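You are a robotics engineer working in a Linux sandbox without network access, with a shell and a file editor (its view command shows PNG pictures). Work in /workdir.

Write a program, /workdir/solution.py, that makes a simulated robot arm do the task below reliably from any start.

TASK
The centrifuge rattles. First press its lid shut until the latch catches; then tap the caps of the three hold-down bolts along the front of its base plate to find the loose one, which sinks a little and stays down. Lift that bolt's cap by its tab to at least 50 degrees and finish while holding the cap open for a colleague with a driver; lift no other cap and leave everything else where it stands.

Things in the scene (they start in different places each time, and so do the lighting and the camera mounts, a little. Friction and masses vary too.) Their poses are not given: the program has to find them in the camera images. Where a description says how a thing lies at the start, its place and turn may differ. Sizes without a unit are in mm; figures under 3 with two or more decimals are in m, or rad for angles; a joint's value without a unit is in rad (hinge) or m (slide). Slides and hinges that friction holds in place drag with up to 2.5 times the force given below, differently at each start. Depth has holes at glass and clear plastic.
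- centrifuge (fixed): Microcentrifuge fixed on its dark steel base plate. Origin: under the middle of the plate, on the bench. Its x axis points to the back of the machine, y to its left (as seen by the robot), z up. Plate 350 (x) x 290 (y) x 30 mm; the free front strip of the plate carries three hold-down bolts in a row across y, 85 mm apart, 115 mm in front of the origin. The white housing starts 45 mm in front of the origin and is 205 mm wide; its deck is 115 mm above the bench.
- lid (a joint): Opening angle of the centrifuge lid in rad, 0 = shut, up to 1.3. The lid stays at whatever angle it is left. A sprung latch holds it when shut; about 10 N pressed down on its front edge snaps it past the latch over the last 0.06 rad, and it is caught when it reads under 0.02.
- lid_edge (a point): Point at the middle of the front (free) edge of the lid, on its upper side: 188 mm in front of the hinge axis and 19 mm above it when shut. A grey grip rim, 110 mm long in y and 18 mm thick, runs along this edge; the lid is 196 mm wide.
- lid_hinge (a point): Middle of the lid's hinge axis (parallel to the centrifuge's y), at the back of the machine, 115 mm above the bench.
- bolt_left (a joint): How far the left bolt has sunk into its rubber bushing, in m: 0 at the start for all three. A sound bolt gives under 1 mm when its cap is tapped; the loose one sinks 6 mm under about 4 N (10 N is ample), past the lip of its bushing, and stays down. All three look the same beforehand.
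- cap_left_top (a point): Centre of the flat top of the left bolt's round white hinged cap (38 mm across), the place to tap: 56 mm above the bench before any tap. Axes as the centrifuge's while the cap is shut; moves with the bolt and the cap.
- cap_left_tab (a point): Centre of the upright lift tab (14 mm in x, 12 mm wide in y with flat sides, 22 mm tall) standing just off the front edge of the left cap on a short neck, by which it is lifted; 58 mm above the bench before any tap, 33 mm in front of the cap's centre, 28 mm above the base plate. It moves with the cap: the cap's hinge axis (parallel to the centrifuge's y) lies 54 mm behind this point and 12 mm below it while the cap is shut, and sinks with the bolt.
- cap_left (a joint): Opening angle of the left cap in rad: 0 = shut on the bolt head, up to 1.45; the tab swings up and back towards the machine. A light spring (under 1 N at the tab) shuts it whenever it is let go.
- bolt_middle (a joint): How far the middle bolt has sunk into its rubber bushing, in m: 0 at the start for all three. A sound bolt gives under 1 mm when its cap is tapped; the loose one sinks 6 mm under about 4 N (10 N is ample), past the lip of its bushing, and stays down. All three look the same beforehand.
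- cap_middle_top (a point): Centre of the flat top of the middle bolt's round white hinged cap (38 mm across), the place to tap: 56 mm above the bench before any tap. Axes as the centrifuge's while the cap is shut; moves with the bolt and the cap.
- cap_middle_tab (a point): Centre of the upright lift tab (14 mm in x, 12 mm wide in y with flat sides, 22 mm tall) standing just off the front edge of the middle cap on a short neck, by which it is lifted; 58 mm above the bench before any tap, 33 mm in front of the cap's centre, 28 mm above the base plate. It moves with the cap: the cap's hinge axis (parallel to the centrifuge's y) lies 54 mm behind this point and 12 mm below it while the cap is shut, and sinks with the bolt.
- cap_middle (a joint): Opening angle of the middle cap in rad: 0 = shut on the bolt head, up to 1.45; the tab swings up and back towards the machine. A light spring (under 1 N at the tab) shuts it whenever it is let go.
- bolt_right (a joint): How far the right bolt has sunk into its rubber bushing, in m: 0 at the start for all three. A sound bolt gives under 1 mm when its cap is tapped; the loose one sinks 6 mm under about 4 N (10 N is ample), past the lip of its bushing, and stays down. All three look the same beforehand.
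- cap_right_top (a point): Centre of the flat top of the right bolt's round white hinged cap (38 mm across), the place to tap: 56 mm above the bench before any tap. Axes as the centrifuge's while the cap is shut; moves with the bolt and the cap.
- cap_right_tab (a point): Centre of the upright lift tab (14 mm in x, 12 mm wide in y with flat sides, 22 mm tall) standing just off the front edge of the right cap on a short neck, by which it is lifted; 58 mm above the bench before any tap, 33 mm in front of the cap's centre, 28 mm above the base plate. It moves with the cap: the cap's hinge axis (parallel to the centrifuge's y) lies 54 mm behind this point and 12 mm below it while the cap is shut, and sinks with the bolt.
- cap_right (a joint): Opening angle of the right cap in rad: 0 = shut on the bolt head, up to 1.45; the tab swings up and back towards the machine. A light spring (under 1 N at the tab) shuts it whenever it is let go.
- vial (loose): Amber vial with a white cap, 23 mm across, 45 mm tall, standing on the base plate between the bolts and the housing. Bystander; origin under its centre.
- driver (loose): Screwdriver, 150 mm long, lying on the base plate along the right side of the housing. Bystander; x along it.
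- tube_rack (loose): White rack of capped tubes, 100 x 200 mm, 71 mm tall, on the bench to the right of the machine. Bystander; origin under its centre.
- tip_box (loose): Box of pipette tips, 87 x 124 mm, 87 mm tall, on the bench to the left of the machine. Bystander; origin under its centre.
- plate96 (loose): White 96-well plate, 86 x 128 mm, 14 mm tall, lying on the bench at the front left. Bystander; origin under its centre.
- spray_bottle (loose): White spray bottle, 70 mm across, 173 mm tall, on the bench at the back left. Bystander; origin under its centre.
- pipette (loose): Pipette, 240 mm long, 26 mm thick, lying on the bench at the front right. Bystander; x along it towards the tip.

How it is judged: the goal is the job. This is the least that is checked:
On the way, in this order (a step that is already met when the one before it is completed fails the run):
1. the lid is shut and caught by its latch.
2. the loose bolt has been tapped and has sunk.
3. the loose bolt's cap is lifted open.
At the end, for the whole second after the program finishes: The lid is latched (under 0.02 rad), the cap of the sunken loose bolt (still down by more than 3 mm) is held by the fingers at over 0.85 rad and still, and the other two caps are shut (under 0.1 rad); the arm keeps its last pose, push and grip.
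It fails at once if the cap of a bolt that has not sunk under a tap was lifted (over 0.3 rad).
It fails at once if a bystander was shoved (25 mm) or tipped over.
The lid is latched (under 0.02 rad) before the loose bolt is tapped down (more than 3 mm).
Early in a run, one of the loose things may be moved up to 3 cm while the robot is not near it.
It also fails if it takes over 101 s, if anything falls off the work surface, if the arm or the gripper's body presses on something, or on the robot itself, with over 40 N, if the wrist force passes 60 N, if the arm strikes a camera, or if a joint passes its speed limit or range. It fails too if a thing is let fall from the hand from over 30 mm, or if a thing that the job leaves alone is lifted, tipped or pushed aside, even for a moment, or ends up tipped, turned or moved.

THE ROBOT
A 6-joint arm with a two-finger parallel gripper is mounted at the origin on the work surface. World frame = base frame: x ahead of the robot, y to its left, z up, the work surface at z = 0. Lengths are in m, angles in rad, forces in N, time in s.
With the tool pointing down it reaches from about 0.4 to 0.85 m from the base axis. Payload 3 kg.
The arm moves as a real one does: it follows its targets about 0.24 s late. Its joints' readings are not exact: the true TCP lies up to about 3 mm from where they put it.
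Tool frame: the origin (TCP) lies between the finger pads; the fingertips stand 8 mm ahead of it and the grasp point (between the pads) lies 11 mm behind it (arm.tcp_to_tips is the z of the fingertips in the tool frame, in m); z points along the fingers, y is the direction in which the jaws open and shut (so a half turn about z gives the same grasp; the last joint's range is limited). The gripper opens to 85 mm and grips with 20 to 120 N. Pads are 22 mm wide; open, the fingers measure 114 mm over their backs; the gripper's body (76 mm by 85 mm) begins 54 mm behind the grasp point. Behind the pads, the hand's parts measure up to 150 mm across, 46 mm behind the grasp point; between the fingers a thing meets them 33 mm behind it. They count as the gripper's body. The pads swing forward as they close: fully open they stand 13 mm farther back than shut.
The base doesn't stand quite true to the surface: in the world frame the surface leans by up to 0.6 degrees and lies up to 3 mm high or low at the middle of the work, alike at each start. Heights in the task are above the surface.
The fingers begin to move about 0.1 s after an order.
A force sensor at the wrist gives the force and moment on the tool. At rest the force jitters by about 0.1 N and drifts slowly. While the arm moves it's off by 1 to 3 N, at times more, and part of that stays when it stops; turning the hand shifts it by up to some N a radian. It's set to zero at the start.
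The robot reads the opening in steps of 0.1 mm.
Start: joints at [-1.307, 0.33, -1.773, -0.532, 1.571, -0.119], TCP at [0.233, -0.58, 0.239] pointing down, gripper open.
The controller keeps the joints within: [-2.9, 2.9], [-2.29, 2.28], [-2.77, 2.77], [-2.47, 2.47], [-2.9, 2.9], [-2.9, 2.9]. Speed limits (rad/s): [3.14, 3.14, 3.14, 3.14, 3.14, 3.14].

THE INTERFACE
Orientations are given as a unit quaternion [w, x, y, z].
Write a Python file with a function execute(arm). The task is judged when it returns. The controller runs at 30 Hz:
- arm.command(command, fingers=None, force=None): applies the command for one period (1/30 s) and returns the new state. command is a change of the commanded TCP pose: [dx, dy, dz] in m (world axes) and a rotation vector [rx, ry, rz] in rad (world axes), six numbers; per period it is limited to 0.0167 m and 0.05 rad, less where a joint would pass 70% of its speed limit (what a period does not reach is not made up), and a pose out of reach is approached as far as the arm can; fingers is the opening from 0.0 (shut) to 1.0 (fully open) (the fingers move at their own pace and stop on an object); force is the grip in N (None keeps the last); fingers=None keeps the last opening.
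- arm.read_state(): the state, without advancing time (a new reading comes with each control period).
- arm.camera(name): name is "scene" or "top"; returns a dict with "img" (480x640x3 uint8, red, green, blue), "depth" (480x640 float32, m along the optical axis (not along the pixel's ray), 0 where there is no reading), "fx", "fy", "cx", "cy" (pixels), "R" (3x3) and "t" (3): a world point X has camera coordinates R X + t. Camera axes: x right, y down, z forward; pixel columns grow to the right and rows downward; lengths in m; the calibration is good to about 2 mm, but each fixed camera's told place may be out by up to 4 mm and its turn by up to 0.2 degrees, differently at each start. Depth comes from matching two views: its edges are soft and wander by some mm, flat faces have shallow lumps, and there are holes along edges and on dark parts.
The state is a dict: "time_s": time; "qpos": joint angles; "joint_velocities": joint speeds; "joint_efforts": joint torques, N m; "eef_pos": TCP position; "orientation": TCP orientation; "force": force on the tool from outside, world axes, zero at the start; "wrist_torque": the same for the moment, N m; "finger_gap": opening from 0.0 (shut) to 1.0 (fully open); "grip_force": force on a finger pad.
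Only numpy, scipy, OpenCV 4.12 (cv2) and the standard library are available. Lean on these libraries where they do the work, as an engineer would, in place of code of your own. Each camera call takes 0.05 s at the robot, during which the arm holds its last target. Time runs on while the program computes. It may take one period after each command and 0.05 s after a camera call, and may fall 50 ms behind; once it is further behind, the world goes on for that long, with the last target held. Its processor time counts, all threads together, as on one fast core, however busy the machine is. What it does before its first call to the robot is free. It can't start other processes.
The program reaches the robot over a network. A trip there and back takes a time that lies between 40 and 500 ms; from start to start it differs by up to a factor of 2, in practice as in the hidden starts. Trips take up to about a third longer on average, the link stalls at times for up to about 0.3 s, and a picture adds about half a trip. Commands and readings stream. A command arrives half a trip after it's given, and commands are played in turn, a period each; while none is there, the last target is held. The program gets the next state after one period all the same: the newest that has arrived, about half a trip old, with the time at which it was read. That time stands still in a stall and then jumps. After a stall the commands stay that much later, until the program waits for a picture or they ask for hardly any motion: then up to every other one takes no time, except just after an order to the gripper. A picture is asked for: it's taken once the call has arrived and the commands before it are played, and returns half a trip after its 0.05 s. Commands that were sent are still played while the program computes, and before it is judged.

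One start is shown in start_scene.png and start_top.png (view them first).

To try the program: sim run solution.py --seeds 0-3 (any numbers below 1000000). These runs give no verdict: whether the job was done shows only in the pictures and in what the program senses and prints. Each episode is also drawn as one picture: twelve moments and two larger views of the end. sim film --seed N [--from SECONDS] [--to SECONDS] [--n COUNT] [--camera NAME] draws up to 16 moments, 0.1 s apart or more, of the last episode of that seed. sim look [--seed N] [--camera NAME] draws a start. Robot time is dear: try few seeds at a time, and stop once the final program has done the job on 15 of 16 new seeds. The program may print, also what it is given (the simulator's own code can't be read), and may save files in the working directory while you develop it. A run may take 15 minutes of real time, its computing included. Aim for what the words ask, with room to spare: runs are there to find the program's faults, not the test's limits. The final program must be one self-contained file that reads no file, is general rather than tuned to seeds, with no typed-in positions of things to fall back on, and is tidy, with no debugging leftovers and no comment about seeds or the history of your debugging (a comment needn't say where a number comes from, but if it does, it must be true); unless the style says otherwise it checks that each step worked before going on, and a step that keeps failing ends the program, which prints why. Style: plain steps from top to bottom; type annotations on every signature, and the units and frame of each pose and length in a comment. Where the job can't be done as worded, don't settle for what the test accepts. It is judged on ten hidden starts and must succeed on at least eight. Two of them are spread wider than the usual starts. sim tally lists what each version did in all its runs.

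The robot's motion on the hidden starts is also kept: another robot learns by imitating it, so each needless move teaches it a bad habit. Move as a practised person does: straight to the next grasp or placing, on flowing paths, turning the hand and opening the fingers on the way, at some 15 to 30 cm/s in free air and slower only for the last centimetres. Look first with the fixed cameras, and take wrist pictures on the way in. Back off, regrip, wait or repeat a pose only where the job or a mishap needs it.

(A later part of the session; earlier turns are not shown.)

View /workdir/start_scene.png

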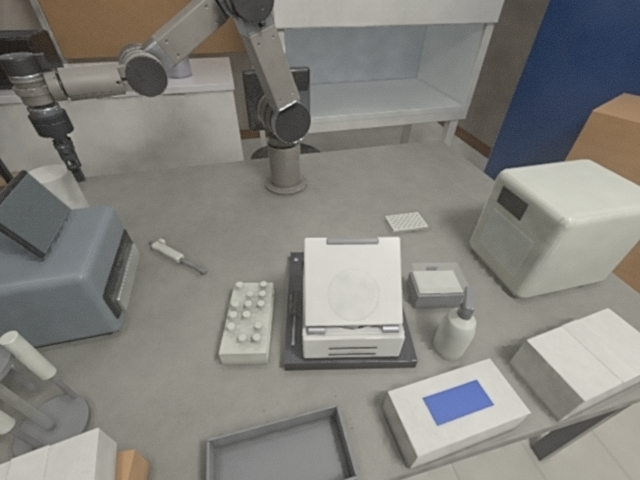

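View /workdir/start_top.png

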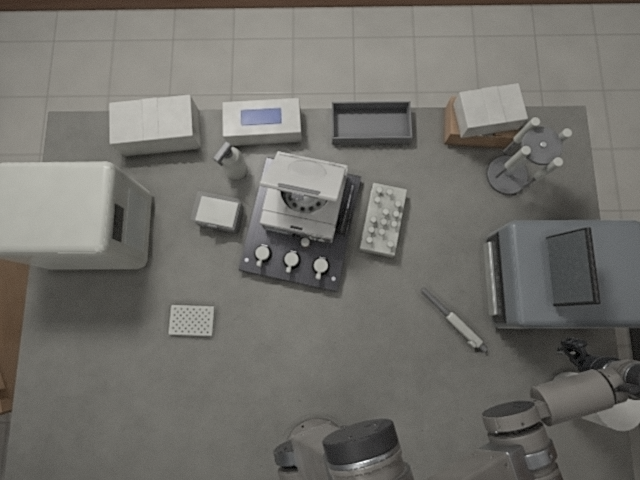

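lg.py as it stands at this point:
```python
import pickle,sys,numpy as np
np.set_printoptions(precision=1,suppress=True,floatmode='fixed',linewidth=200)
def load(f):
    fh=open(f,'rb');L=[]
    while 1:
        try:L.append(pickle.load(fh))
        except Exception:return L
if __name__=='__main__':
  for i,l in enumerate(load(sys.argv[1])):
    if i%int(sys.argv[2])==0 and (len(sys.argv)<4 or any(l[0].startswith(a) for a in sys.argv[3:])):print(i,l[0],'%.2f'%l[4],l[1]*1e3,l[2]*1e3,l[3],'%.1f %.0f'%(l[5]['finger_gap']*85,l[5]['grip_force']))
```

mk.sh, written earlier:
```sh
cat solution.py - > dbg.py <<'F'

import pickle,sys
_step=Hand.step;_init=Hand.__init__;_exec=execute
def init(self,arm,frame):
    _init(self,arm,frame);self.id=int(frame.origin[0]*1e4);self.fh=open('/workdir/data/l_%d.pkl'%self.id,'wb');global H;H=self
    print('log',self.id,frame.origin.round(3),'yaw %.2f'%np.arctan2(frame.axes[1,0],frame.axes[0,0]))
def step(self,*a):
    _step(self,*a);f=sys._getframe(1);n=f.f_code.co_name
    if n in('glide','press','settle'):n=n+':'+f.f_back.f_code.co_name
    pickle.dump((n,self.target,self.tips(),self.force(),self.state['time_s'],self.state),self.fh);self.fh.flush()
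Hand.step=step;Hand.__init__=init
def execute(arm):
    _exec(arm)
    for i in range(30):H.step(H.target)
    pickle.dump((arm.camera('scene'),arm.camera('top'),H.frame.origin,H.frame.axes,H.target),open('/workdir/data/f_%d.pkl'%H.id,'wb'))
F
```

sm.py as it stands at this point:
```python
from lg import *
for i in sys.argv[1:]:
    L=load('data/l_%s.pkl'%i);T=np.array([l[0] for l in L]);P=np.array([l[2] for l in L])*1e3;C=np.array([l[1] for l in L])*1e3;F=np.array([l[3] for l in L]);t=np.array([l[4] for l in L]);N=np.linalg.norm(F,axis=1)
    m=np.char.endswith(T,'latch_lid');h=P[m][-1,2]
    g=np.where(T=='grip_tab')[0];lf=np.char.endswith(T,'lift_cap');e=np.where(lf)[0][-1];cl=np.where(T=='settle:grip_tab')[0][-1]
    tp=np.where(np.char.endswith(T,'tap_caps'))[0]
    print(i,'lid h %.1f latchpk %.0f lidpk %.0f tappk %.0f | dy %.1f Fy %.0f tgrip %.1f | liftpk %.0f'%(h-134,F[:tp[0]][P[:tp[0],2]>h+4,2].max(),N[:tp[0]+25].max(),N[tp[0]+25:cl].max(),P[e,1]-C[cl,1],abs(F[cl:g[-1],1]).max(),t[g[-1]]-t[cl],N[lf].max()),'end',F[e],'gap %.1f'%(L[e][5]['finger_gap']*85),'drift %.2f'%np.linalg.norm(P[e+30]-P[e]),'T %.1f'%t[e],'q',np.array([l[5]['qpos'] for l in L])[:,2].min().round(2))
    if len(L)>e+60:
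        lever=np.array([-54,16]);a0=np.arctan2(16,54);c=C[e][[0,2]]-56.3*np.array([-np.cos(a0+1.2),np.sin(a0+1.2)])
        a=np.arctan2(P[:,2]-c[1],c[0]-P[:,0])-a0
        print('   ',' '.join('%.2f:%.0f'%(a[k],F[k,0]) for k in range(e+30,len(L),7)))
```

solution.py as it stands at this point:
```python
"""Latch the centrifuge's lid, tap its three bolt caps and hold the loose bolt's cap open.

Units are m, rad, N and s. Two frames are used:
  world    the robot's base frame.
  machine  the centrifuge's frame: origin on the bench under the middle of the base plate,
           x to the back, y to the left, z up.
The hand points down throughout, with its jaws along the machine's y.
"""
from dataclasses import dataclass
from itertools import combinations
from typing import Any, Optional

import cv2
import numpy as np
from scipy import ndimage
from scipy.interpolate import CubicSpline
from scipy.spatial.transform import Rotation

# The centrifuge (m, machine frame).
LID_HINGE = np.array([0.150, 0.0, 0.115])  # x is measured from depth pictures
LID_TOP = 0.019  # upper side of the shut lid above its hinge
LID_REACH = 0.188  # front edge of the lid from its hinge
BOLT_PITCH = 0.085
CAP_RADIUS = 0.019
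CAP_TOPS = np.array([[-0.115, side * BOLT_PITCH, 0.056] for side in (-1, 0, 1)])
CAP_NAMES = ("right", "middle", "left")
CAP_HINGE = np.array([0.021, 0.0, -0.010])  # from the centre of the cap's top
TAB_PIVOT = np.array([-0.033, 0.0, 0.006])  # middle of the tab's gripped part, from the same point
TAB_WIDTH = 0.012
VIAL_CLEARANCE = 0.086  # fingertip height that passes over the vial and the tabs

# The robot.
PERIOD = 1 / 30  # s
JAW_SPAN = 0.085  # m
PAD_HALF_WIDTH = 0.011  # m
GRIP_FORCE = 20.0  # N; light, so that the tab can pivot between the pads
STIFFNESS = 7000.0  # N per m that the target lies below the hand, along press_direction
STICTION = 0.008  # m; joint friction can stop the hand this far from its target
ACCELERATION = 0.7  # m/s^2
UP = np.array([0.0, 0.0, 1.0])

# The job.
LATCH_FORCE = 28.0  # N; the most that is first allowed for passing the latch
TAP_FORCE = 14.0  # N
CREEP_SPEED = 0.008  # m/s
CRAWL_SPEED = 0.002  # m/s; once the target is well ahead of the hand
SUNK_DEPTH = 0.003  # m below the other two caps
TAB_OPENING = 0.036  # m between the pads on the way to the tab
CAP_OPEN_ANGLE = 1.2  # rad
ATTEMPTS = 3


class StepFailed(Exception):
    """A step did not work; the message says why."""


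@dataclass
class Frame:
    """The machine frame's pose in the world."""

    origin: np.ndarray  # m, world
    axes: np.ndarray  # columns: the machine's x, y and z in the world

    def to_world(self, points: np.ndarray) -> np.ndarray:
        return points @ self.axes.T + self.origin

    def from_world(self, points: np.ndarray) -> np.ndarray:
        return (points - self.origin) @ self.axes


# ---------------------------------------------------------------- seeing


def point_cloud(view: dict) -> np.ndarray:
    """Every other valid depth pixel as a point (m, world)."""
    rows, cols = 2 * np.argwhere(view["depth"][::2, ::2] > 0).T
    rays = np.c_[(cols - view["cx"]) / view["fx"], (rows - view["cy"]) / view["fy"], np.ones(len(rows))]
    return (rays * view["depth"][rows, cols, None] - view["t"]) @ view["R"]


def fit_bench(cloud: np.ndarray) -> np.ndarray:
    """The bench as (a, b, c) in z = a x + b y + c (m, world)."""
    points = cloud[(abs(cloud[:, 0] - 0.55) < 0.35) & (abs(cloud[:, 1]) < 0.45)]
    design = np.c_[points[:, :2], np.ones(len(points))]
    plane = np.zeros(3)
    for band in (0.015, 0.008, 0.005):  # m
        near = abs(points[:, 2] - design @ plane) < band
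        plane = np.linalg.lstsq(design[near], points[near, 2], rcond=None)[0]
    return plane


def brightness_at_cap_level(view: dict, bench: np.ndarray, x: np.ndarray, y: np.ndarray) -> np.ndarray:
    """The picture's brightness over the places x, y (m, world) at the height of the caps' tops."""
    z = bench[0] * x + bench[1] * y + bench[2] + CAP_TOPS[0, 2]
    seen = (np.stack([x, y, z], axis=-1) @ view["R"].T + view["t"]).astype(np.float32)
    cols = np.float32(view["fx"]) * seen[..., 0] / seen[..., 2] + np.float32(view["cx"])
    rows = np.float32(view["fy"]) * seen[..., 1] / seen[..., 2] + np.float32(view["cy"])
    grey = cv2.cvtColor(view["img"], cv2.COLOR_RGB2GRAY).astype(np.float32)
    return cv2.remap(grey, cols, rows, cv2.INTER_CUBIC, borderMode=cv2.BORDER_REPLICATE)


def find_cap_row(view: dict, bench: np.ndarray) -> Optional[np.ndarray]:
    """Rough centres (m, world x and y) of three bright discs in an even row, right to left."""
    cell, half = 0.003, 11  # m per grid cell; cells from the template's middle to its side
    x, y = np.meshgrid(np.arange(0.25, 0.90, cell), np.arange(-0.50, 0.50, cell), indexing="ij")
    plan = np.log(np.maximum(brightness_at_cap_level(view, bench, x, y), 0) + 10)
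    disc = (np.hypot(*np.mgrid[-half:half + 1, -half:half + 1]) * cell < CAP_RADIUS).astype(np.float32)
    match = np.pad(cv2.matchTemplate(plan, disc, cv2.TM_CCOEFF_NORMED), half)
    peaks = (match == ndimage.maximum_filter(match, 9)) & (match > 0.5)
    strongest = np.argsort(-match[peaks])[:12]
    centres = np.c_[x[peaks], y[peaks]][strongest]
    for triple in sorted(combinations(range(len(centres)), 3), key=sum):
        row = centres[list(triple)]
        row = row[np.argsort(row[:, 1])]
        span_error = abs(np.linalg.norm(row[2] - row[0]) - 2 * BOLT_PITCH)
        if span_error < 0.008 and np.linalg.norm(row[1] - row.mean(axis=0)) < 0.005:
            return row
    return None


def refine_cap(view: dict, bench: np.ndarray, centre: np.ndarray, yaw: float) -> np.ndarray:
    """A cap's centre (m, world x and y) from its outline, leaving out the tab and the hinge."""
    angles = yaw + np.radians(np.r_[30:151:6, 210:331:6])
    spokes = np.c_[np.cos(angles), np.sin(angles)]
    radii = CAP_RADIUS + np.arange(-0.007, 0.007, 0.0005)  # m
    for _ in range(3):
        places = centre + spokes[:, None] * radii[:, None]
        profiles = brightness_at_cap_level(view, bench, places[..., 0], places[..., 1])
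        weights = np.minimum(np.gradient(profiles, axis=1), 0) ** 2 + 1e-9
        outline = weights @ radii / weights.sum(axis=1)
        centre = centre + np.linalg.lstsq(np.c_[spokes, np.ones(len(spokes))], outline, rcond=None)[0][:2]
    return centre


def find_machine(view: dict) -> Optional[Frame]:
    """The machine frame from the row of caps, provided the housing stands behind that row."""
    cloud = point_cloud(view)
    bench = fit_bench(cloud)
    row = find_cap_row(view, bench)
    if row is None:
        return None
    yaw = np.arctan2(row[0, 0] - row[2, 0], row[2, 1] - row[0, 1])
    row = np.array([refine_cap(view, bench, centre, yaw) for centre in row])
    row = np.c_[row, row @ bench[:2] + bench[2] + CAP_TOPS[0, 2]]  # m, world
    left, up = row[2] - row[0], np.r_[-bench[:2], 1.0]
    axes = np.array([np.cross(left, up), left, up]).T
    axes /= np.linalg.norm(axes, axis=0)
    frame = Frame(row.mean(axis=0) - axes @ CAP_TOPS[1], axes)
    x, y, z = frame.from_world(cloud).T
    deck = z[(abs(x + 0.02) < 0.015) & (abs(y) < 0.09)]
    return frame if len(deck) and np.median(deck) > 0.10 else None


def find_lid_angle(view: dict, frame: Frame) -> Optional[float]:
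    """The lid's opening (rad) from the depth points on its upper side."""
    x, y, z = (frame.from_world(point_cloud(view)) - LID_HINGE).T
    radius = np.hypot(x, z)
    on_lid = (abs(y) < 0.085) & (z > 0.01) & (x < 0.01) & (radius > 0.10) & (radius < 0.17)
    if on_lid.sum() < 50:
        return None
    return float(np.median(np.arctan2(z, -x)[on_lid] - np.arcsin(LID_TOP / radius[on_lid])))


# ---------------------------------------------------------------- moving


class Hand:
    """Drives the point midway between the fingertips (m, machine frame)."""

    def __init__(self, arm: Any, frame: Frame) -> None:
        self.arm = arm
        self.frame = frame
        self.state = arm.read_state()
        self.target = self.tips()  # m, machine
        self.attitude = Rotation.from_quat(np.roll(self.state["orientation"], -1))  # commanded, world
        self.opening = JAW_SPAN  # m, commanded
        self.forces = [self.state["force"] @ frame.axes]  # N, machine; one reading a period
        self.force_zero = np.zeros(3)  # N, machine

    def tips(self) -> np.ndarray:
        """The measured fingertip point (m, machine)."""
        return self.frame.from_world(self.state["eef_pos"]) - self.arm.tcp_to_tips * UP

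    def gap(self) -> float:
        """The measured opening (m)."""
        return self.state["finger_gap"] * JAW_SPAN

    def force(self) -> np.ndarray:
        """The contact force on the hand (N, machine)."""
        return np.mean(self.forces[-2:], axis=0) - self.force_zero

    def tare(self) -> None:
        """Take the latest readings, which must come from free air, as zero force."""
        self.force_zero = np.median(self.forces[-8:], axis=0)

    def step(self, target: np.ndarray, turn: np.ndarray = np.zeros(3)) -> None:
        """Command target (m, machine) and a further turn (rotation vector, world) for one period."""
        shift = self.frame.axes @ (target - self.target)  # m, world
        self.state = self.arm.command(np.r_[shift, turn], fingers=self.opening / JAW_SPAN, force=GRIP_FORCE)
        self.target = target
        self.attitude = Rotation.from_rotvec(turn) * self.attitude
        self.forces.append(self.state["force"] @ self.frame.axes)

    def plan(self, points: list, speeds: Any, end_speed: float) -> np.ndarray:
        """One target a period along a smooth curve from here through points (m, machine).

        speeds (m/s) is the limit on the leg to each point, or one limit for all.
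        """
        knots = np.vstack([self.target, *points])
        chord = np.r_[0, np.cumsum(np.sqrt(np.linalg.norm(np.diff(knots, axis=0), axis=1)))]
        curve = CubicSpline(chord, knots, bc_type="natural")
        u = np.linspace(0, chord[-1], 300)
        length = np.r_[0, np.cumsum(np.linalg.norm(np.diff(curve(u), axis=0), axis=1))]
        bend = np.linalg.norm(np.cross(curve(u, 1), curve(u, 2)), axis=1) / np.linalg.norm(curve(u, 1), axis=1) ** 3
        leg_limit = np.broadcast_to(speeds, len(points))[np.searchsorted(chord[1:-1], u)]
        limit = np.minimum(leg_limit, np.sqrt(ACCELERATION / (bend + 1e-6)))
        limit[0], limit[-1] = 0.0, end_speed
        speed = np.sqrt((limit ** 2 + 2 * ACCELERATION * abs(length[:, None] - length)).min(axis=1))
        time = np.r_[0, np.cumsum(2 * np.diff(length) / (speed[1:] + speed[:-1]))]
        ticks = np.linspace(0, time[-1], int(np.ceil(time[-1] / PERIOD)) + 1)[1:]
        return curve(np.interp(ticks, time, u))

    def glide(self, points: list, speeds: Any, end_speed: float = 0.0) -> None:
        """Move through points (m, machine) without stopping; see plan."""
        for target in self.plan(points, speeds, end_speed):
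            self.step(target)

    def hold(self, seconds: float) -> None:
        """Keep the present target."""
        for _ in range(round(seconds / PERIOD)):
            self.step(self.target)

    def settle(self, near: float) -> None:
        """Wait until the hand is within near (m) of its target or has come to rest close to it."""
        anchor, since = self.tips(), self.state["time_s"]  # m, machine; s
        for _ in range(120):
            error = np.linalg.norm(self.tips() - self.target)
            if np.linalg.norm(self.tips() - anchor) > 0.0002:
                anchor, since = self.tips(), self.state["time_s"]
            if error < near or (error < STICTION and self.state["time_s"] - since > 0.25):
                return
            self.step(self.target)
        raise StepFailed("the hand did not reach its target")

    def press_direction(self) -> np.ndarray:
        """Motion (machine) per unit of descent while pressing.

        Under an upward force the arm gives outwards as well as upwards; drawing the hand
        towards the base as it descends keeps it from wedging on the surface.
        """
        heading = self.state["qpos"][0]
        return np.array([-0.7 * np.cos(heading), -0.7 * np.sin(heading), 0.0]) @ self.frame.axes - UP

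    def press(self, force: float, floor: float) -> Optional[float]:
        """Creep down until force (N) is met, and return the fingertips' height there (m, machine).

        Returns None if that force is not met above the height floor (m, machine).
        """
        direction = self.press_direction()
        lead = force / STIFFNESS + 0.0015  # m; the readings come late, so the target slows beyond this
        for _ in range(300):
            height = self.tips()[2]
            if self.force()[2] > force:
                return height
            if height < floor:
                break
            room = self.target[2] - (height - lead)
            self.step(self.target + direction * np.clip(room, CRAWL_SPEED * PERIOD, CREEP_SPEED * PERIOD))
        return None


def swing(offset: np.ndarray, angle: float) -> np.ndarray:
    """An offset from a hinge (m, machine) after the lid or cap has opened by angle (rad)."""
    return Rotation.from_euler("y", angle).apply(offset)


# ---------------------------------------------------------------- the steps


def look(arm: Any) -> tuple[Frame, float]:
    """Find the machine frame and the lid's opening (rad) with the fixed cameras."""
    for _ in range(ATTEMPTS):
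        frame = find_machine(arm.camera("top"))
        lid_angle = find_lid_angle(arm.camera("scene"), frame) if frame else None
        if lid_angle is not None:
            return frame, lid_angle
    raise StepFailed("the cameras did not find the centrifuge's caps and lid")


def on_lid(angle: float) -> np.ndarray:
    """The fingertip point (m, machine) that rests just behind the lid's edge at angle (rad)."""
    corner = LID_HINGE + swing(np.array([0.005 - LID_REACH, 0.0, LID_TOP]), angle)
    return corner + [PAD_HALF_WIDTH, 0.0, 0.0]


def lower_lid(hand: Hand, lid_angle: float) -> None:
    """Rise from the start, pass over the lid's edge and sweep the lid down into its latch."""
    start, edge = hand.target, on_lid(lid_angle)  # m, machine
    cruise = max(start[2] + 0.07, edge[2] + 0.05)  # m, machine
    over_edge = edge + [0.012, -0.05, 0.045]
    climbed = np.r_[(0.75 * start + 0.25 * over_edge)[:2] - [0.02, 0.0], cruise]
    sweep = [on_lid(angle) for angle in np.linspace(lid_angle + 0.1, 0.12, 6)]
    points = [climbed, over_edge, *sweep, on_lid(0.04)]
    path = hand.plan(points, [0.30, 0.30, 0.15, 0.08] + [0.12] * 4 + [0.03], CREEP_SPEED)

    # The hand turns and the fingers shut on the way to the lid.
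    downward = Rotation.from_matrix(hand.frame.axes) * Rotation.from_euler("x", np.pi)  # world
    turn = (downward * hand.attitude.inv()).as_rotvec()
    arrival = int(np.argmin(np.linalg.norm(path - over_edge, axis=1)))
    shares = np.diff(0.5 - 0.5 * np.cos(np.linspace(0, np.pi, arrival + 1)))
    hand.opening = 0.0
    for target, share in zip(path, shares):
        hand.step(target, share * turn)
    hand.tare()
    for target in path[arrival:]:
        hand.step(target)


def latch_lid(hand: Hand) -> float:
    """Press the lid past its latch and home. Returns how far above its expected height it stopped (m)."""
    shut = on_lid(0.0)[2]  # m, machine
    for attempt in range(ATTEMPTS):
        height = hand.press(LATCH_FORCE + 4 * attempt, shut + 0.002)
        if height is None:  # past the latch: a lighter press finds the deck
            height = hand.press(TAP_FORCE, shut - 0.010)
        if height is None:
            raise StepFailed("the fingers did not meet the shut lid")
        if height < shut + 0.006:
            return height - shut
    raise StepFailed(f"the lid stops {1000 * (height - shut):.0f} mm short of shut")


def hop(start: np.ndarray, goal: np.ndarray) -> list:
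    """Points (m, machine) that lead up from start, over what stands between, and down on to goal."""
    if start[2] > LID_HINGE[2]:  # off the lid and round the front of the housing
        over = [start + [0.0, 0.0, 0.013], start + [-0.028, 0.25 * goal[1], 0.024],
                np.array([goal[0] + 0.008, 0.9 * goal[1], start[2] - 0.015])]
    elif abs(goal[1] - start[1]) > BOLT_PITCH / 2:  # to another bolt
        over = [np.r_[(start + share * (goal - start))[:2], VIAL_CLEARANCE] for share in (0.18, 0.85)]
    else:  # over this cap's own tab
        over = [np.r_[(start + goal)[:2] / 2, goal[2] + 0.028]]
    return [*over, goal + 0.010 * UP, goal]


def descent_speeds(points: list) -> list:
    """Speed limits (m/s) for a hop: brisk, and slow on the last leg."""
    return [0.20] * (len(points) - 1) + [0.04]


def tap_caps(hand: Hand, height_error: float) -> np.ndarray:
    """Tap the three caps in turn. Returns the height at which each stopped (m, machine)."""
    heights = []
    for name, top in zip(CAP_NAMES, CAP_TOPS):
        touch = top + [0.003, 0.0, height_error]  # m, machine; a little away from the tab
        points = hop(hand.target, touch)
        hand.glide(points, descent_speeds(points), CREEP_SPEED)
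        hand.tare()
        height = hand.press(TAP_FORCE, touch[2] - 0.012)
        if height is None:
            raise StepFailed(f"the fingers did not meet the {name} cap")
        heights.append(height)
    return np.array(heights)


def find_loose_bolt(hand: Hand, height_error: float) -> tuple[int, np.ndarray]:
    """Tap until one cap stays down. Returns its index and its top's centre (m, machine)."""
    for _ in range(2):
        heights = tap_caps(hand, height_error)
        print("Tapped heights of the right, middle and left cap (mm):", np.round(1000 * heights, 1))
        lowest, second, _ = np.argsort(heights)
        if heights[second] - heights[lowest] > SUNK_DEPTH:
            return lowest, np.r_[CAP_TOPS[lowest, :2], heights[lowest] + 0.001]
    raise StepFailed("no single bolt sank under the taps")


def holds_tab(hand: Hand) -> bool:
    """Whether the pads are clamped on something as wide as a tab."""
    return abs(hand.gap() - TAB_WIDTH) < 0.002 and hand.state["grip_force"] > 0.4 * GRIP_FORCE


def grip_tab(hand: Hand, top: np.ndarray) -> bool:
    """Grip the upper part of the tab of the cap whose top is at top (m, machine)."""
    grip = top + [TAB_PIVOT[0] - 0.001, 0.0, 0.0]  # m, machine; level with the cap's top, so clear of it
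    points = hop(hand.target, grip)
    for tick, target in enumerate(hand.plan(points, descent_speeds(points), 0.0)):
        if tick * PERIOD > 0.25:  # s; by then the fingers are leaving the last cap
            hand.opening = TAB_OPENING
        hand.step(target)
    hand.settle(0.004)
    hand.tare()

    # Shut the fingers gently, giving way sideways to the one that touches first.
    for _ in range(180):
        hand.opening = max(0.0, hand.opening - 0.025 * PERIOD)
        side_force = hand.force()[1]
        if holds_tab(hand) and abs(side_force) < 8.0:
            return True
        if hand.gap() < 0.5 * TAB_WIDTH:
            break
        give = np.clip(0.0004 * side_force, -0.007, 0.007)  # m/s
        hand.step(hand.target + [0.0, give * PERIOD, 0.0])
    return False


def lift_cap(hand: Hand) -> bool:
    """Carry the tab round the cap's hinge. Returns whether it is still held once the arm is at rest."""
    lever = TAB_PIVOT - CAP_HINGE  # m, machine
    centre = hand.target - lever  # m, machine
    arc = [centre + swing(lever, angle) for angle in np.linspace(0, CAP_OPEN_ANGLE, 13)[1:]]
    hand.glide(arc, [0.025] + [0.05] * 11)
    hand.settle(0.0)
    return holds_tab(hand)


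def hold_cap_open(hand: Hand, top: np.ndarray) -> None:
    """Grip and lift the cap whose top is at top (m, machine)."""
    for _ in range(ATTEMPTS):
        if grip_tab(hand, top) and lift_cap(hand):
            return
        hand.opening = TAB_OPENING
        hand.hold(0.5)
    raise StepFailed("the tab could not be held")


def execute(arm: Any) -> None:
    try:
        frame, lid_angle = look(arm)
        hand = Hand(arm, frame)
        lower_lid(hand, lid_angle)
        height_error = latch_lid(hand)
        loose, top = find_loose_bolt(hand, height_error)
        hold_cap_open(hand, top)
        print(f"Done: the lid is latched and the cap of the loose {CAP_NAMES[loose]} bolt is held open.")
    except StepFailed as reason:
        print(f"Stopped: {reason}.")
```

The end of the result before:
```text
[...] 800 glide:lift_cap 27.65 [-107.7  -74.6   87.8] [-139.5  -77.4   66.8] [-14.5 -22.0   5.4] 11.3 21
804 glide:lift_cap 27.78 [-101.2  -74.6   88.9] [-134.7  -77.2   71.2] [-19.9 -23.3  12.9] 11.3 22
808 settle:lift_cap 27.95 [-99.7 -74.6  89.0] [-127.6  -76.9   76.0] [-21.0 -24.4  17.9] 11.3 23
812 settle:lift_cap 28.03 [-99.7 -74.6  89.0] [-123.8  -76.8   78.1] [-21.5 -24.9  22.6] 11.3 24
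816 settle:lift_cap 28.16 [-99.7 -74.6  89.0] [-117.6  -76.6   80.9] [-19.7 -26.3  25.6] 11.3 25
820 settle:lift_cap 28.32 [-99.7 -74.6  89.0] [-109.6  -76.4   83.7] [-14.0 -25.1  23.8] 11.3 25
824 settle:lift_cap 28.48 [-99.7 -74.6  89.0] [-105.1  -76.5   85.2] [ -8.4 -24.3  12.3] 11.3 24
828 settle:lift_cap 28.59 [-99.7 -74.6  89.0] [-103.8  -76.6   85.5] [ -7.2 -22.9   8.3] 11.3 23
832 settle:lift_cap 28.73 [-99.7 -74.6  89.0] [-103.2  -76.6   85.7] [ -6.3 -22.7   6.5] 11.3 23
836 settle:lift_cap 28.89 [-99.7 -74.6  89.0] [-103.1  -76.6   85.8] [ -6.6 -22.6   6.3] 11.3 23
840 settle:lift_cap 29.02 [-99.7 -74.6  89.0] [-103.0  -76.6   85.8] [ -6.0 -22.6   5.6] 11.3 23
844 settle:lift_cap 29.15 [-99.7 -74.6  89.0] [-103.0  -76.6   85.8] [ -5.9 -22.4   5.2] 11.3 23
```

```bash
cd /workdir; python3 - <<'E'
s=open('solution.py').read()
a=s.index("    # Shut the fingers gently");b=s.index("def lift_cap")
s=s[:a]+'''    # Shut the fingers gently. If one touches first, the gap left over tells where the tab's middle is.
    middle = grip[1]  # m, machine y
    for _ in range(120):
        hand.opening = max(0.0, hand.opening - 0.022 * PERIOD)
        side_force = hand.force()[1]
        if abs(side_force) > 5.0:
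            spare = max(0.0, hand.gap() - TAB_WIDTH) / 2  # m
            middle = hand.tips()[1] + np.sign(side_force) * spare + side_force / SIDE_STIFFNESS
        offset = middle - hand.target[1]  # m
        if holds_tab(hand) and abs(offset) < 0.001:
            return True
        if hand.gap() < 0.5 * TAB_WIDTH:
            break
        hand.step(hand.target + [0.0, np.clip(offset, -0.03 * PERIOD, 0.03 * PERIOD), 0.0])
    return False


'''+s[b:]
s=s.replace("STICTION =","SIDE_STIFFNESS = 12000.0  # N per m of sideways flex that the joint readings do not show\nSTICTION =")
a=s.index("        height = hand.press(LATCH_FORCE");b=s.index("        if height is None:  # past")
s=s[:a]+'''        latch = hand.press(LATCH_TOUCH_FORCE, shut - 0.010)  # m, machine
        if latch is None:
            raise StepFailed("the fingers did not meet the lid's latch")
        height = hand.press(LATCH_FORCE + 4 * attempt, latch - 0.005)
'''+s[b:]
s=s.replace("LATCH_FORCE = 28.0","LATCH_TOUCH_FORCE = 10.0  # N; more than the hinge's drag\nLATCH_FORCE = 28.0")
s=s.replace("TAB_PIVOT = np.array([-0.033, 0.0, 0.006])  # middle of the tab's gripped part, from the same point","TAB_X = -0.033  # the tab's centre, from the same point\nTAB_PIVOT = np.array([-0.0355, 0.0, 0.0055])  # where the tab turns between the pads, from the same point")
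s=s.replace("TAB_PIVOT[0] - 0.001","TAB_X - 0.001").replace("CAP_OPEN_ANGLE = 1.2","CAP_OPEN_ANGLE = 1.25").replace("TAP_FORCE = 14.0","TAP_FORCE = 13.0")
open('solution.py','w').write(s)
s=open('mk.sh').read().replace("<-22:break","<f0-7:break").replace("    if PROBE:","    f0=H.force()[0]\n    if PROBE:")
open('mk.sh','w').write(s)
s=open('sm.py').read().replace('+1.2','+1.25').replace("np.arctan2(16,54)","np.arctan2(15.5,56.5)").replace("56.3","58.6").replace("for k in range(e+30,len(L),7)","for k in [e]+list(range(len(L)-36,len(L),5))")
open('sm.py','w').write(s)
E
sh mk.sh 1; sim run dbg.py --seeds 5-10 | tee o.txt | grep -v drawn; python3 sm.py $(awk '/ log /{print $2}' o.txt)
```

```text
seed 5: ran (32.7 s)
  peaks (forces smoothed over 0.04 s; joint_speed as a share of its limit): {'wrist_N': 33.6, 'joint_speed': 0.22}
  printed:
    lid 0.83
    log 6484 [ 0.648  0.069 -0.002] yaw -0.30
    Tapped heights of the right, middle and left cap (mm): [58.6 58.6 52.7]
    Done: the lid is latched and the cap of the loose left bolt is held open.
seed 6: ran (31.37 s, 0.06 s of it while the program computed)
  peaks (forces smoothed over 0.04 s; joint_speed as a share of its limit): {'wrist_N': 27.47, 'joint_speed': 0.25}
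  printed:
    lid 0.60
    log 5710 [ 0.571  0.03  -0.001] yaw 0.01
    Tapped heights of the right, middle and left cap (mm): [57.1 57.4 51.6]
    Done: the lid is latched and the cap of the loose left bolt is held open.
seed 7: ran (35.93 s, 0.12 s of it while the program computed)
  peaks (forces smoothed over 0.04 s; joint_speed as a share of its limit): {'wrist_N': 36.68, 'joint_speed': 0.22}
  printed:
    lid 0.88
    log 6026 [0.603 0.109 0.004] yaw -0.41
    Tapped heights of the right, middle and left cap (mm): [47.9 54.  53.9]
    Done: the lid is latched and the cap of the loose right bolt is held open.
seed 8: ran (31.75 s, 0.32 s of it while the program computed)
  peaks (forces smoothed over 0.04 s; joint_speed as a share of its limit): {'wrist_N': 29.11, 'joint_speed': 0.2}
  printed:
    lid 0.79
    log 5950 [ 0.595  0.106 -0.   ] yaw 0.32
    Tapped heights of the right, middle and left cap (mm): [57.5 51.6 57.5]
    Done: the lid is latched and the cap of the loose middle bolt is held open.
seed 9: ran (31.17 s)
  peaks (forces smoothed over 0.04 s; joint_speed as a share of its limit): {'wrist_N': 26.86, 'joint_speed': 0.17}
  printed:
    lid 0.79
    log 6024 [ 0.602 -0.125  0.   ] yaw 0.18
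    Tapped heights of the right, middle and left cap (mm): [55.1 55.2 49.4]
    Done: the lid is latched and the cap of the loose left bolt is held open.
seed 10: ran (34.94 s)
  peaks (forces smoothed over 0.04 s; joint_speed as a share of its limit): {'wrist_N': 27.37, 'joint_speed': 0.21}
  printed:
    lid 0.54
    log 6419 [ 0.642 -0.047  0.001] yaw -0.22
    Tapped heights of the right, middle and left cap (mm): [54.8 54.5 48.4]
    Done: the lid is latched and the cap of the loose left bolt is held open.
6 run
6484 lid h 3.2 latchpk 21 lidpk 23 tappk 25 | dy 4.2 Fy 12 tgrip 1.5 | liftpk 28 end [ -3.3 -12.6  -4.0] gap 11.3 drift 0.02 T 25.1 q -2.31
    1.13:-3 1.45:-4 1.47:-3 1.49:-3 1.52:-3 1.54:-4 1.56:-6 1.58:-9 1.60:-11
5710 lid h 2.1 latchpk 21 lidpk 25 tappk 27 | dy 6.5 Fy 15 tgrip 1.6 | liftpk 26 end [ -3.0 -16.7  -7.4] gap 11.3 drift 0.01 T 24.3 q -2.57
    1.19:-3 1.43:-4 1.44:-4 1.47:-4 1.49:-4 1.51:-4 1.53:-6 1.54:-8 1.56:-10
6026 lid h -1.7 latchpk 18 lidpk 23 tappk 30 | dy 4.7 Fy 23 tgrip 1.5 | liftpk 35 end [ -2.3   5.3 -15.5] gap 11.3 drift 0.00 T 29.1 q -2.55
    1.24:-2 1.38:-4 1.41:-5 1.42:-5 1.45:-6 1.46:-6 1.48:-7 1.50:-7 1.52:-10
5950 lid h 2.2 latchpk 23 lidpk 26 tappk 27 | dy 2.3 Fy 15 tgrip 1.5 | liftpk 31 end [-3.9 10.3 -4.8] gap 11.3 drift 0.02 T 24.4 q -2.5
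    1.18:-4 1.45:-4 1.47:-4 1.50:-4 1.52:-4 1.54:-4 1.56:-7 1.58:-9 1.60:-11
6024 lid h -0.5 latchpk 17 lidpk 21 tappk 26 | dy -0.9 Fy 5 tgrip 1.5 | liftpk 28 end [-2.7 10.8 -8.9] gap 11.3 drift 0.02 T 23.9 q -2.54
    1.16:-3 1.43:-4 1.45:-4 1.47:-4 1.49:-4 1.51:-4 1.53:-5 1.55:-8 1.57:-10
6419 lid h -0.8 latchpk 17 lidpk 24 tappk 26 | dy 5.5 Fy 13 tgrip 1.6 | liftpk 28 end [ -3.0 -14.3  -6.2] gap 11.3 drift 0.01 T 27.5 q -2.29
    1.17:-3 1.44:-4 1.46:-4 1.47:-4 1.50:-4 1.51:-3 1.53:-5 1.56:-8 1.57:-11
```

```bash
cd /workdir; python3 lg.py data/l_6419.pkl 7 | head -118; cat > by.py <<'E'
import pickle,sys,cv2,numpy as np
T=[]
for i in sys.argv[1:]:
    a=pickle.load(open('data/s_%s.pkl'%i,'rb'))[1]['img'];b=pickle.load(open('data/f_%s.pkl'%i,'rb'))[1]['img']
    g=lambda x:cv2.cvtColor(x,cv2.COLOR_RGB2GRAY)
    T.append(cv2.resize(np.dstack([g(a),g(a),g(b)])[120:370,150:500],None,fx=1.7,fy=1.7))
cv2.imwrite('a.png',np.vstack([np.hstack(T[:3]),np.hstack(T[3:6])]))
E
python3 by.py $(awk '/ log /{print $2}' o.txt)
```

View /workdir/a.png

```text
0 lower_lid 0.79 [-283.0 -604.8  236.4] [-283.2 -605.6  235.8] [ 0.0 -0.0  0.0] 85.0 0
7 lower_lid 1.05 [-278.2 -586.6  251.0] [-283.2 -605.6  235.8] [ 0.0 -0.0 -0.0] 85.0 0
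14 lower_lid 1.26 [-261.5 -537.7  282.5] [-283.2 -605.6  235.8] [ 0.1 -0.0  0.0] 74.0 0
21 lower_lid 1.50 [-232.3 -478.0  303.5] [-281.9 -600.1  244.8] [-0.1 -1.0 -0.2] 38.6 0
28 lower_lid 1.75 [-196.9 -418.4  311.8] [-269.7 -564.1  269.3] [-0.8 -0.7  0.3] 0.6 0
35 lower_lid 1.98 [-159.3 -359.5  313.7] [-246.1 -511.0  294.9] [-1.1  0.2  0.0] 0.0 0
42 lower_lid 2.21 [-121.1 -301.0  311.9] [-215.3 -454.7  308.7] [ 0.7 -0.9  0.5] 0.0 0
49 lower_lid 2.45 [ -83.1 -242.5  307.2] [-178.2 -393.9  314.3] [-0.3 -0.9  0.3] 0.0 0
56 lower_lid 2.67 [ -45.9 -183.8  300.0] [-144.4 -335.6  313.8] [-0.5 -0.8 -1.1] 0.0 0
63 lower_lid 2.85 [ -10.4 -124.5  289.8] [-116.6 -291.8  312.3] [-0.3 -0.6 -0.7] 0.0 0
70 lower_lid 3.14 [ 19.1 -67.4 276.1] [ -70.9 -218.9  304.4] [ 0.1 -2.2 -0.6] 0.0 0
77 lower_lid 3.38 [ 30.8 -32.6 263.8] [ -34.4 -160.6  296.5] [0.4 0.4 0.3] 0.0 0
84 lower_lid 3.55 [ 29.4  -3.9 245.6] [  -8.8 -116.4  288.2] [ 0.1 -0.3 -0.2] 0.0 0
91 lower_lid 3.85 [ 17.6   0.8 229.9] [ 20.7 -54.4 272.1] [ 0.9 -0.8  1.7] 0.0 0
98 lower_lid 4.08 [  3.8  -0.1 210.6] [ 30.5 -20.2 258.2] [ 0.3  0.9 -0.4] 0.0 0
105 lower_lid 4.32 [ -8.9  -0.0 185.7] [ 24.2  -3.3 240.3] [-0.2  0.6  0.7] 0.0 0
112 lower_lid 4.53 [-17.4   0.0 159.8] [ 13.1  -0.9 221.0] [-0.7 -0.7  2.6] 0.0 1
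119 lower_lid 4.78 [-19.5  -0.0 150.7] [ -1.4  -0.4 198.0] [ 1.2 -0.1  0.8] 0.0 1
126 lower_lid 4.80 [-20.7  -0.0 143.8] [ -2.2  -0.4 196.8] [ 1.5 -0.3  1.5] 0.0 1
133 press:latch_lid 5.25 [-21.3  -0.0 141.0] [-17.1  -0.3 158.9] [ 0.6 -0.1  1.1] 0.0 0
140 press:latch_lid 5.42 [-21.6  -0.0 140.6] [-18.5  -0.3 154.1] [1.5 0.2 0.9] 0.0 0
147 press:latch_lid 5.69 [-21.9  -0.0 140.1] [-20.2  -0.3 146.1] [ 0.9 -0.1  1.5] 0.0 0
154 press:latch_lid 5.93 [-22.3  -0.0 139.6] [-20.7  -0.3 142.9] [-2.4 -0.1  8.2] 0.0 4
161 press:latch_lid 6.18 [-23.3  -0.1 138.2] [-20.9  -0.3 142.3] [-1.5 -0.5 10.0] 0.0 5
168 press:latch_lid 6.38 [-24.4  -0.1 136.6] [-20.9  -0.3 142.1] [-0.6 -0.2 11.4] 0.0 5
175 press:latch_lid 6.65 [-24.7  -0.1 136.1] [-21.0  -0.3 142.0] [ 0.9 -0.1 13.5] 0.0 7
182 press:latch_lid 6.88 [-25.1  -0.1 135.6] [-21.2  -0.3 141.5] [ 6.2  0.1 14.9] -0.0 6
189 press:latch_lid 7.12 [-25.8  -0.1 134.6] [-23.0  -0.4 138.9] [5.9 0.1 6.4] -0.0 3
196 press:latch_lid 7.35 [-27.1  -0.1 132.7] [-24.1  -0.4 137.4] [ 3.2 -0.1  3.9] -0.0 1
203 press:latch_lid 7.58 [-27.4  -0.2 132.2] [-25.1  -0.4 136.0] [ 0.9 -0.1  1.8] -0.0 0
210 press:latch_lid 7.78 [-27.8  -0.2 131.8] [-25.5  -0.3 135.4] [ 1.5 -0.1  2.2] -0.0 0
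217 press:latch_lid 8.03 [-28.6  -0.2 130.5] [-26.9  -0.4 133.5] [ 0.2 -0.1  0.8] 0.0 0
224 press:latch_lid 8.28 [-29.2  -0.2 129.8] [-27.0  -0.4 133.3] [1.4 0.2 4.5] 0.0 2
231 press:latch_lid 8.52 [-29.5  -0.2 129.3] [-27.0  -0.4 133.3] [2.8 0.4 8.2] 0.0 4
238 glide:tap_caps 8.73 [-29.7  -0.2 129.3] [-27.0  -0.4 133.2] [ 3.3  0.4 14.2] 0.0 7
245 glide:tap_caps 8.97 [-32.5  -1.9 145.4] [-27.1  -0.4 133.1] [ 4.0  0.4 18.3] 0.0 9
252 glide:tap_caps 9.21 [-63.2 -26.7 152.0] [-27.1  -0.4 133.1] [ 4.7  0.2 21.4] 0.0 10
259 glide:tap_caps 9.44 [-90.8 -59.2 134.9] [-27.1  -0.4 133.0] [ 5.2  0.3 22.1] 0.0 11
266 glide:tap_caps 9.68 [-108.4  -81.8   99.7] [-34.6  -0.6 140.0] [0.7 1.3 0.3] 0.0 0
273 glide:tap_caps 9.92 [-112.0  -85.0   66.8] [-61.6 -21.0 145.7] [-0.1  0.0  0.5] 0.0 0
280 glide:tap_caps 10.13 [-112.0  -85.0   57.1] [-85.9 -48.8 133.5] [-0.3 -0.3  0.8] 0.0 0
287 press:tap_caps 10.38 [-112.2  -85.0   54.8] [-103.4  -72.4  106.0] [ 1.1 -0.3 -0.2] 0.0 0
294 press:tap_caps 10.61 [-112.6  -85.0   54.4] [-110.4  -79.7   76.2] [ 0.7 -0.3 -0.6] 0.0 0
301 press:tap_caps 10.85 [-112.9  -84.9   53.9] [-111.7  -82.8   61.3] [ 0.3 -0.1  0.3] 0.0 0
308 press:tap_caps 11.08 [-113.2  -84.9   53.4] [-112.1  -84.6   56.4] [ 0.3 -0.0  0.0] 0.0 0
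315 press:tap_caps 11.12 [-113.9  -84.9   52.4] [-112.2  -84.7   56.1] [0.6 0.1 0.2] 0.0 0
322 press:tap_caps 11.54 [-114.5  -84.8   51.7] [-112.3  -85.0   55.1] [-1.3  1.5  7.4] 0.0 4
329 press:tap_caps 11.78 [-114.8  -84.8   51.2] [-112.4  -85.0   54.8] [-1.3  1.6 11.3] 0.0 6
336 glide:tap_caps 12.02 [-114.8  -83.5   60.2] [-112.4  -85.0   54.6] [-2.2  1.8 17.7] 0.0 9
343 glide:tap_caps 12.18 [-114.3  -67.8   87.0] [-112.5  -85.0   54.5] [-2.9  1.8 22.1] 0.0 11
350 glide:tap_caps 12.47 [-112.9  -25.4   90.8] [-112.5  -85.0   54.4] [-2.8  1.6 26.0] 0.0 13
357 glide:tap_caps 12.72 [-112.0   -1.4   71.4] [-115.0  -84.7   59.5] [ 0.9 -0.0 -0.9] 0.0 0
364 glide:tap_caps 12.93 [-112.0    0.3   59.6] [-118.0  -74.2   75.7] [ 1.2 -0.7  0.6] 0.0 0
371 press:tap_caps 13.18 [-112.1    0.0   55.0] [-113.8  -34.1   87.3] [-0.7  1.1 -1.1] 0.0 0
378 press:tap_caps 13.39 [-112.5    0.0   54.5] [-112.8   -9.7   76.7] [-0.5  1.2 -0.2] 0.0 0
385 press:tap_caps 13.65 [-112.8    0.1   54.0] [-112.2   -1.3   62.2] [-0.5  0.6 -0.7] 0.0 0
392 press:tap_caps 13.86 [-113.1    0.1   53.6] [-111.9   -0.4   57.1] [-0.2  0.5 -0.9] 0.0 0
399 press:tap_caps 14.05 [-113.7    0.2   52.7] [-111.7   -0.2   56.0] [-0.2  0.7 -0.7] 0.0 0
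406 press:tap_caps 14.33 [-114.1    0.2   52.1] [-111.4   -0.0   55.6] [-0.4  0.9 -0.5] 0.0 0
413 press:tap_caps 14.58 [-114.5    0.3   51.6] [-111.1    0.0   55.4] [-0.4  0.7 -0.7] 0.0 0
420 press:tap_caps 14.81 [-114.8    0.3   51.2] [-111.7    0.0   54.9] [5.5 1.1 5.9] -0.0 3
427 press:tap_caps 14.99 [-115.1    0.3   50.7] [-111.8    0.0   54.8] [6.6 0.9 7.6] -0.0 4
434 press:tap_caps 15.28 [-115.4    0.4   50.2] [-111.8    0.0   54.6] [ 6.2  0.9 11.7] -0.0 6
441 glide:tap_caps 15.50 [-115.5    1.1   56.0] [-111.8    0.0   54.5] [ 5.7  0.9 15.1] 0.0 8
448 glide:tap_caps 15.72 [-115.0   13.2   84.2] [-111.8    0.0   54.4] [ 5.1  0.6 18.7] 0.0 10
455 glide:tap_caps 15.97 [-113.4   52.7   92.0] [-111.8   -0.0   54.2] [ 4.7  0.4 22.2] 0.0 11
462 glide:tap_caps 16.19 [-112.1   82.2   75.0] [-114.0    0.7   55.3] [ 1.1 -0.0 -0.3] -0.0 0
469 glide:tap_caps 16.42 [-112.0   85.3   61.0] [-118.8   10.5   71.6] [-0.7  0.4 -1.1] 0.0 0
476 press:tap_caps 16.64 [-112.1   85.0   55.0] [-115.6   40.7   85.2] [-0.2  0.9  0.5] 0.0 0
483 press:tap_caps 16.92 [-112.4   85.0   54.6] [-113.2   75.4   77.2] [ 0.2  1.1 -0.0] 0.0 0
490 press:tap_caps 17.13 [-112.7   84.9   54.1] [-112.4   83.2   64.4] [-0.0  0.5 -0.0] 0.0 0
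497 press:tap_caps 17.38 [-113.1   84.9   53.6] [-112.1   84.6   57.1] [ 0.1  0.5 -0.1] 0.0 0
504 press:tap_caps 17.56 [-113.8   84.8   52.7] [-111.9   84.8   55.9] [ 0.1  0.6 -0.5] 0.0 0
511 press:tap_caps 17.84 [-114.2   84.8   52.1] [-111.6   85.0   55.5] [ 0.1  0.5 -0.4] 0.0 0
518 press:tap_caps 18.07 [-114.5   84.8   51.6] [-111.3   85.1   55.4] [-0.0  0.5 -0.3] 0.0 0
525 press:tap_caps 18.31 [-114.8   84.7   51.1] [-111.8   85.0   54.8] [3.8 1.3 4.0] 0.0 2
532 press:tap_caps 18.54 [-115.1   84.7   50.7] [-112.0   85.0   54.6] [6.9 1.7 7.6] 0.0 4
539 press:tap_caps 18.77 [-115.5   84.7   50.2] [-112.0   85.0   54.4] [7.7 1.7 9.1] 0.0 5
546 press:tap_caps 19.01 [-115.8   84.6   49.7] [-112.2   84.9   54.1] [9.1 2.1 9.1] 0.0 5
553 press:tap_caps 19.23 [-116.1   84.6   49.3] [-112.4   84.9   53.8] [9.4 2.2 9.6] -0.0 5
560 press:tap_caps 19.43 [-116.5   84.6   48.8] [-112.6   84.8   53.4] [9.1 2.3 9.8] -0.0 5
567 press:tap_caps 19.71 [-116.8   84.6   48.3] [-113.0   84.8   52.8] [9.1 2.5 9.7] -0.0 5
574 press:tap_caps 19.93 [-117.1   84.5   47.9] [-113.5   84.7   52.2] [8.6 2.3 9.0] -0.0 5
581 press:tap_caps 20.18 [-117.4   84.5   47.4] [-114.4   84.5   51.1] [5.9 2.1 6.4] -0.0 3
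588 press:tap_caps 20.40 [-118.1   84.4   46.4] [-115.7   84.2   49.7] [3.9 1.6 4.2] 0.0 2
595 press:tap_caps 20.60 [-118.4   84.4   45.9] [-115.9   84.2   49.4] [5.5 1.6 6.0] -0.0 3
602 press:tap_caps 20.88 [-118.8   84.4   45.5] [-116.2   84.2   49.0] [6.0 1.1 6.3] -0.0 3
609 press:tap_caps 21.11 [-119.1   84.3   45.0] [-116.5   84.2   48.5] [ 5.9  0.2 10.6] -0.0 5
616 grip_tab 21.31 [-119.5   84.3   45.0] [-116.5   84.2   48.4] [ 5.5 -0.1 13.9] -0.0 7
623 grip_tab 21.57 [-125.5   84.5   66.6] [-116.5   84.2   48.3] [ 5.2 -0.4 17.6] 0.0 9
630 grip_tab 21.79 [-138.2   84.8   75.7] [-116.5   84.2   48.1] [ 4.8 -0.7 20.6] 0.0 10
637 grip_tab 22.04 [-149.3   85.0   58.5] [-116.9   84.1   48.0] [11.6  0.2 21.5] -0.0 10
644 grip_tab 22.25 [-149.1   85.0   49.8] [-124.4   83.9   58.4] [ 0.2  0.6 -0.4] 8.3 0
651 settle:grip_tab 22.51 [-149.0   85.0   49.4] [-138.5   84.0   68.6] [ 0.6  0.3 -0.1] 36.0 0
658 settle:grip_tab 22.75 [-149.0   85.0   49.4] [-146.3   84.7   63.0] [ 0.3  0.6 -0.2] 36.0 0
665 settle:grip_tab 22.98 [-149.0   85.0   49.4] [-148.6   84.6   53.3] [ 0.0  0.8 -0.2] 36.0 0
672 grip_tab 23.15 [-149.0   85.0   49.4] [-148.8   84.6   50.9] [ 0.0 -0.1  0.0] 36.0 0
679 grip_tab 23.43 [-149.0   85.0   49.4] [-148.9   84.6   50.1] [-0.0 -0.1 -0.2] 34.9 0
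686 grip_tab 23.64 [-149.0   85.0   49.4] [-148.9   84.6   50.0] [ 0.1 -0.1  0.0] 30.3 0
693 grip_tab 23.91 [-149.0   85.0   49.4] [-148.9   84.6   50.0] [ 0.1 -0.1 -0.0] 24.5 0
700 grip_tab 24.12 [-149.0   85.0   49.4] [-148.9   84.6   50.0] [ 0.1 -0.2 -0.1] 20.1 0
707 grip_tab 24.38 [-149.0   86.0   49.4] [-149.2   85.9   50.0] [ 4.5  8.5 -0.6] 14.5 5
714 glide:lift_cap 24.56 [-148.6   87.9   50.6] [-149.2   87.0   50.3] [ 7.8 13.0 -2.9] 11.3 21
721 glide:lift_cap 24.82 [-146.5   87.9   56.6] [-149.3   87.3   50.3] [11.6  8.7 -4.2] 11.3 21
728 glide:lift_cap 25.07 [-141.1   87.9   66.7] [-149.5   87.9   50.3] [17.3  1.4 -6.0] 11.3 20
735 glide:lift_cap 25.32 [-133.7   87.9   75.5] [-149.5   88.0   51.6] [ 25.3   2.1 -10.4] 11.3 20
742 glide:lift_cap 25.52 [-124.8   87.9   82.8] [-147.6   88.4   57.4] [11.8 -1.9 -8.5] 11.3 20
749 glide:lift_cap 25.78 [-114.6   87.9   88.2] [-142.0   89.1   66.4] [-6.9 -8.0 -0.1] 11.3 21
756 glide:lift_cap 26.00 [-103.6   87.9   91.4] [-134.8   89.9   73.6] [-12.0 -15.0   6.3] 11.3 22
763 settle:lift_cap 26.25 [-95.6  87.9  92.4] [-124.0   90.2   80.5] [-12.5 -15.7  10.5] 11.3 23
770 settle:lift_cap 26.48 [-95.6  87.9  92.4] [-112.8   90.3   86.3] [ -1.7 -14.8  -6.3] 11.3 21
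777 settle:lift_cap 26.72 [-95.6  87.9  92.4] [-103.6   90.4   90.3] [ -1.1 -14.2  -8.6] 11.3 21
784 settle:lift_cap 26.93 [-95.6  87.9  92.4] [-100.7   90.4   90.8] [ -2.5 -14.5  -6.7] 11.3 21
791 settle:lift_cap 27.18 [-95.6  87.9  92.4] [-100.1   90.5   90.9] [ -2.7 -14.3  -6.4] 11.3 21
798 settle:lift_cap 27.41 [-95.6  87.9  92.4] [-100.0   90.5   91.0] [ -3.0 -14.4  -6.3] 11.3 21
805 execute 27.65 [-95.6  87.9  92.4] [-100.0   90.5   91.0] [ -2.9 -14.4  -6.2] 11.3 21
812 execute 27.87 [-95.6  87.9  92.4] [-100.0   90.5   91.0] [ -3.0 -14.4  -6.2] 11.3 21
819 execute 27.93 [-95.6  87.9  92.4] [-100.0   90.5   91.0] [ -2.8 -14.3  -6.3] 11.3 21
```

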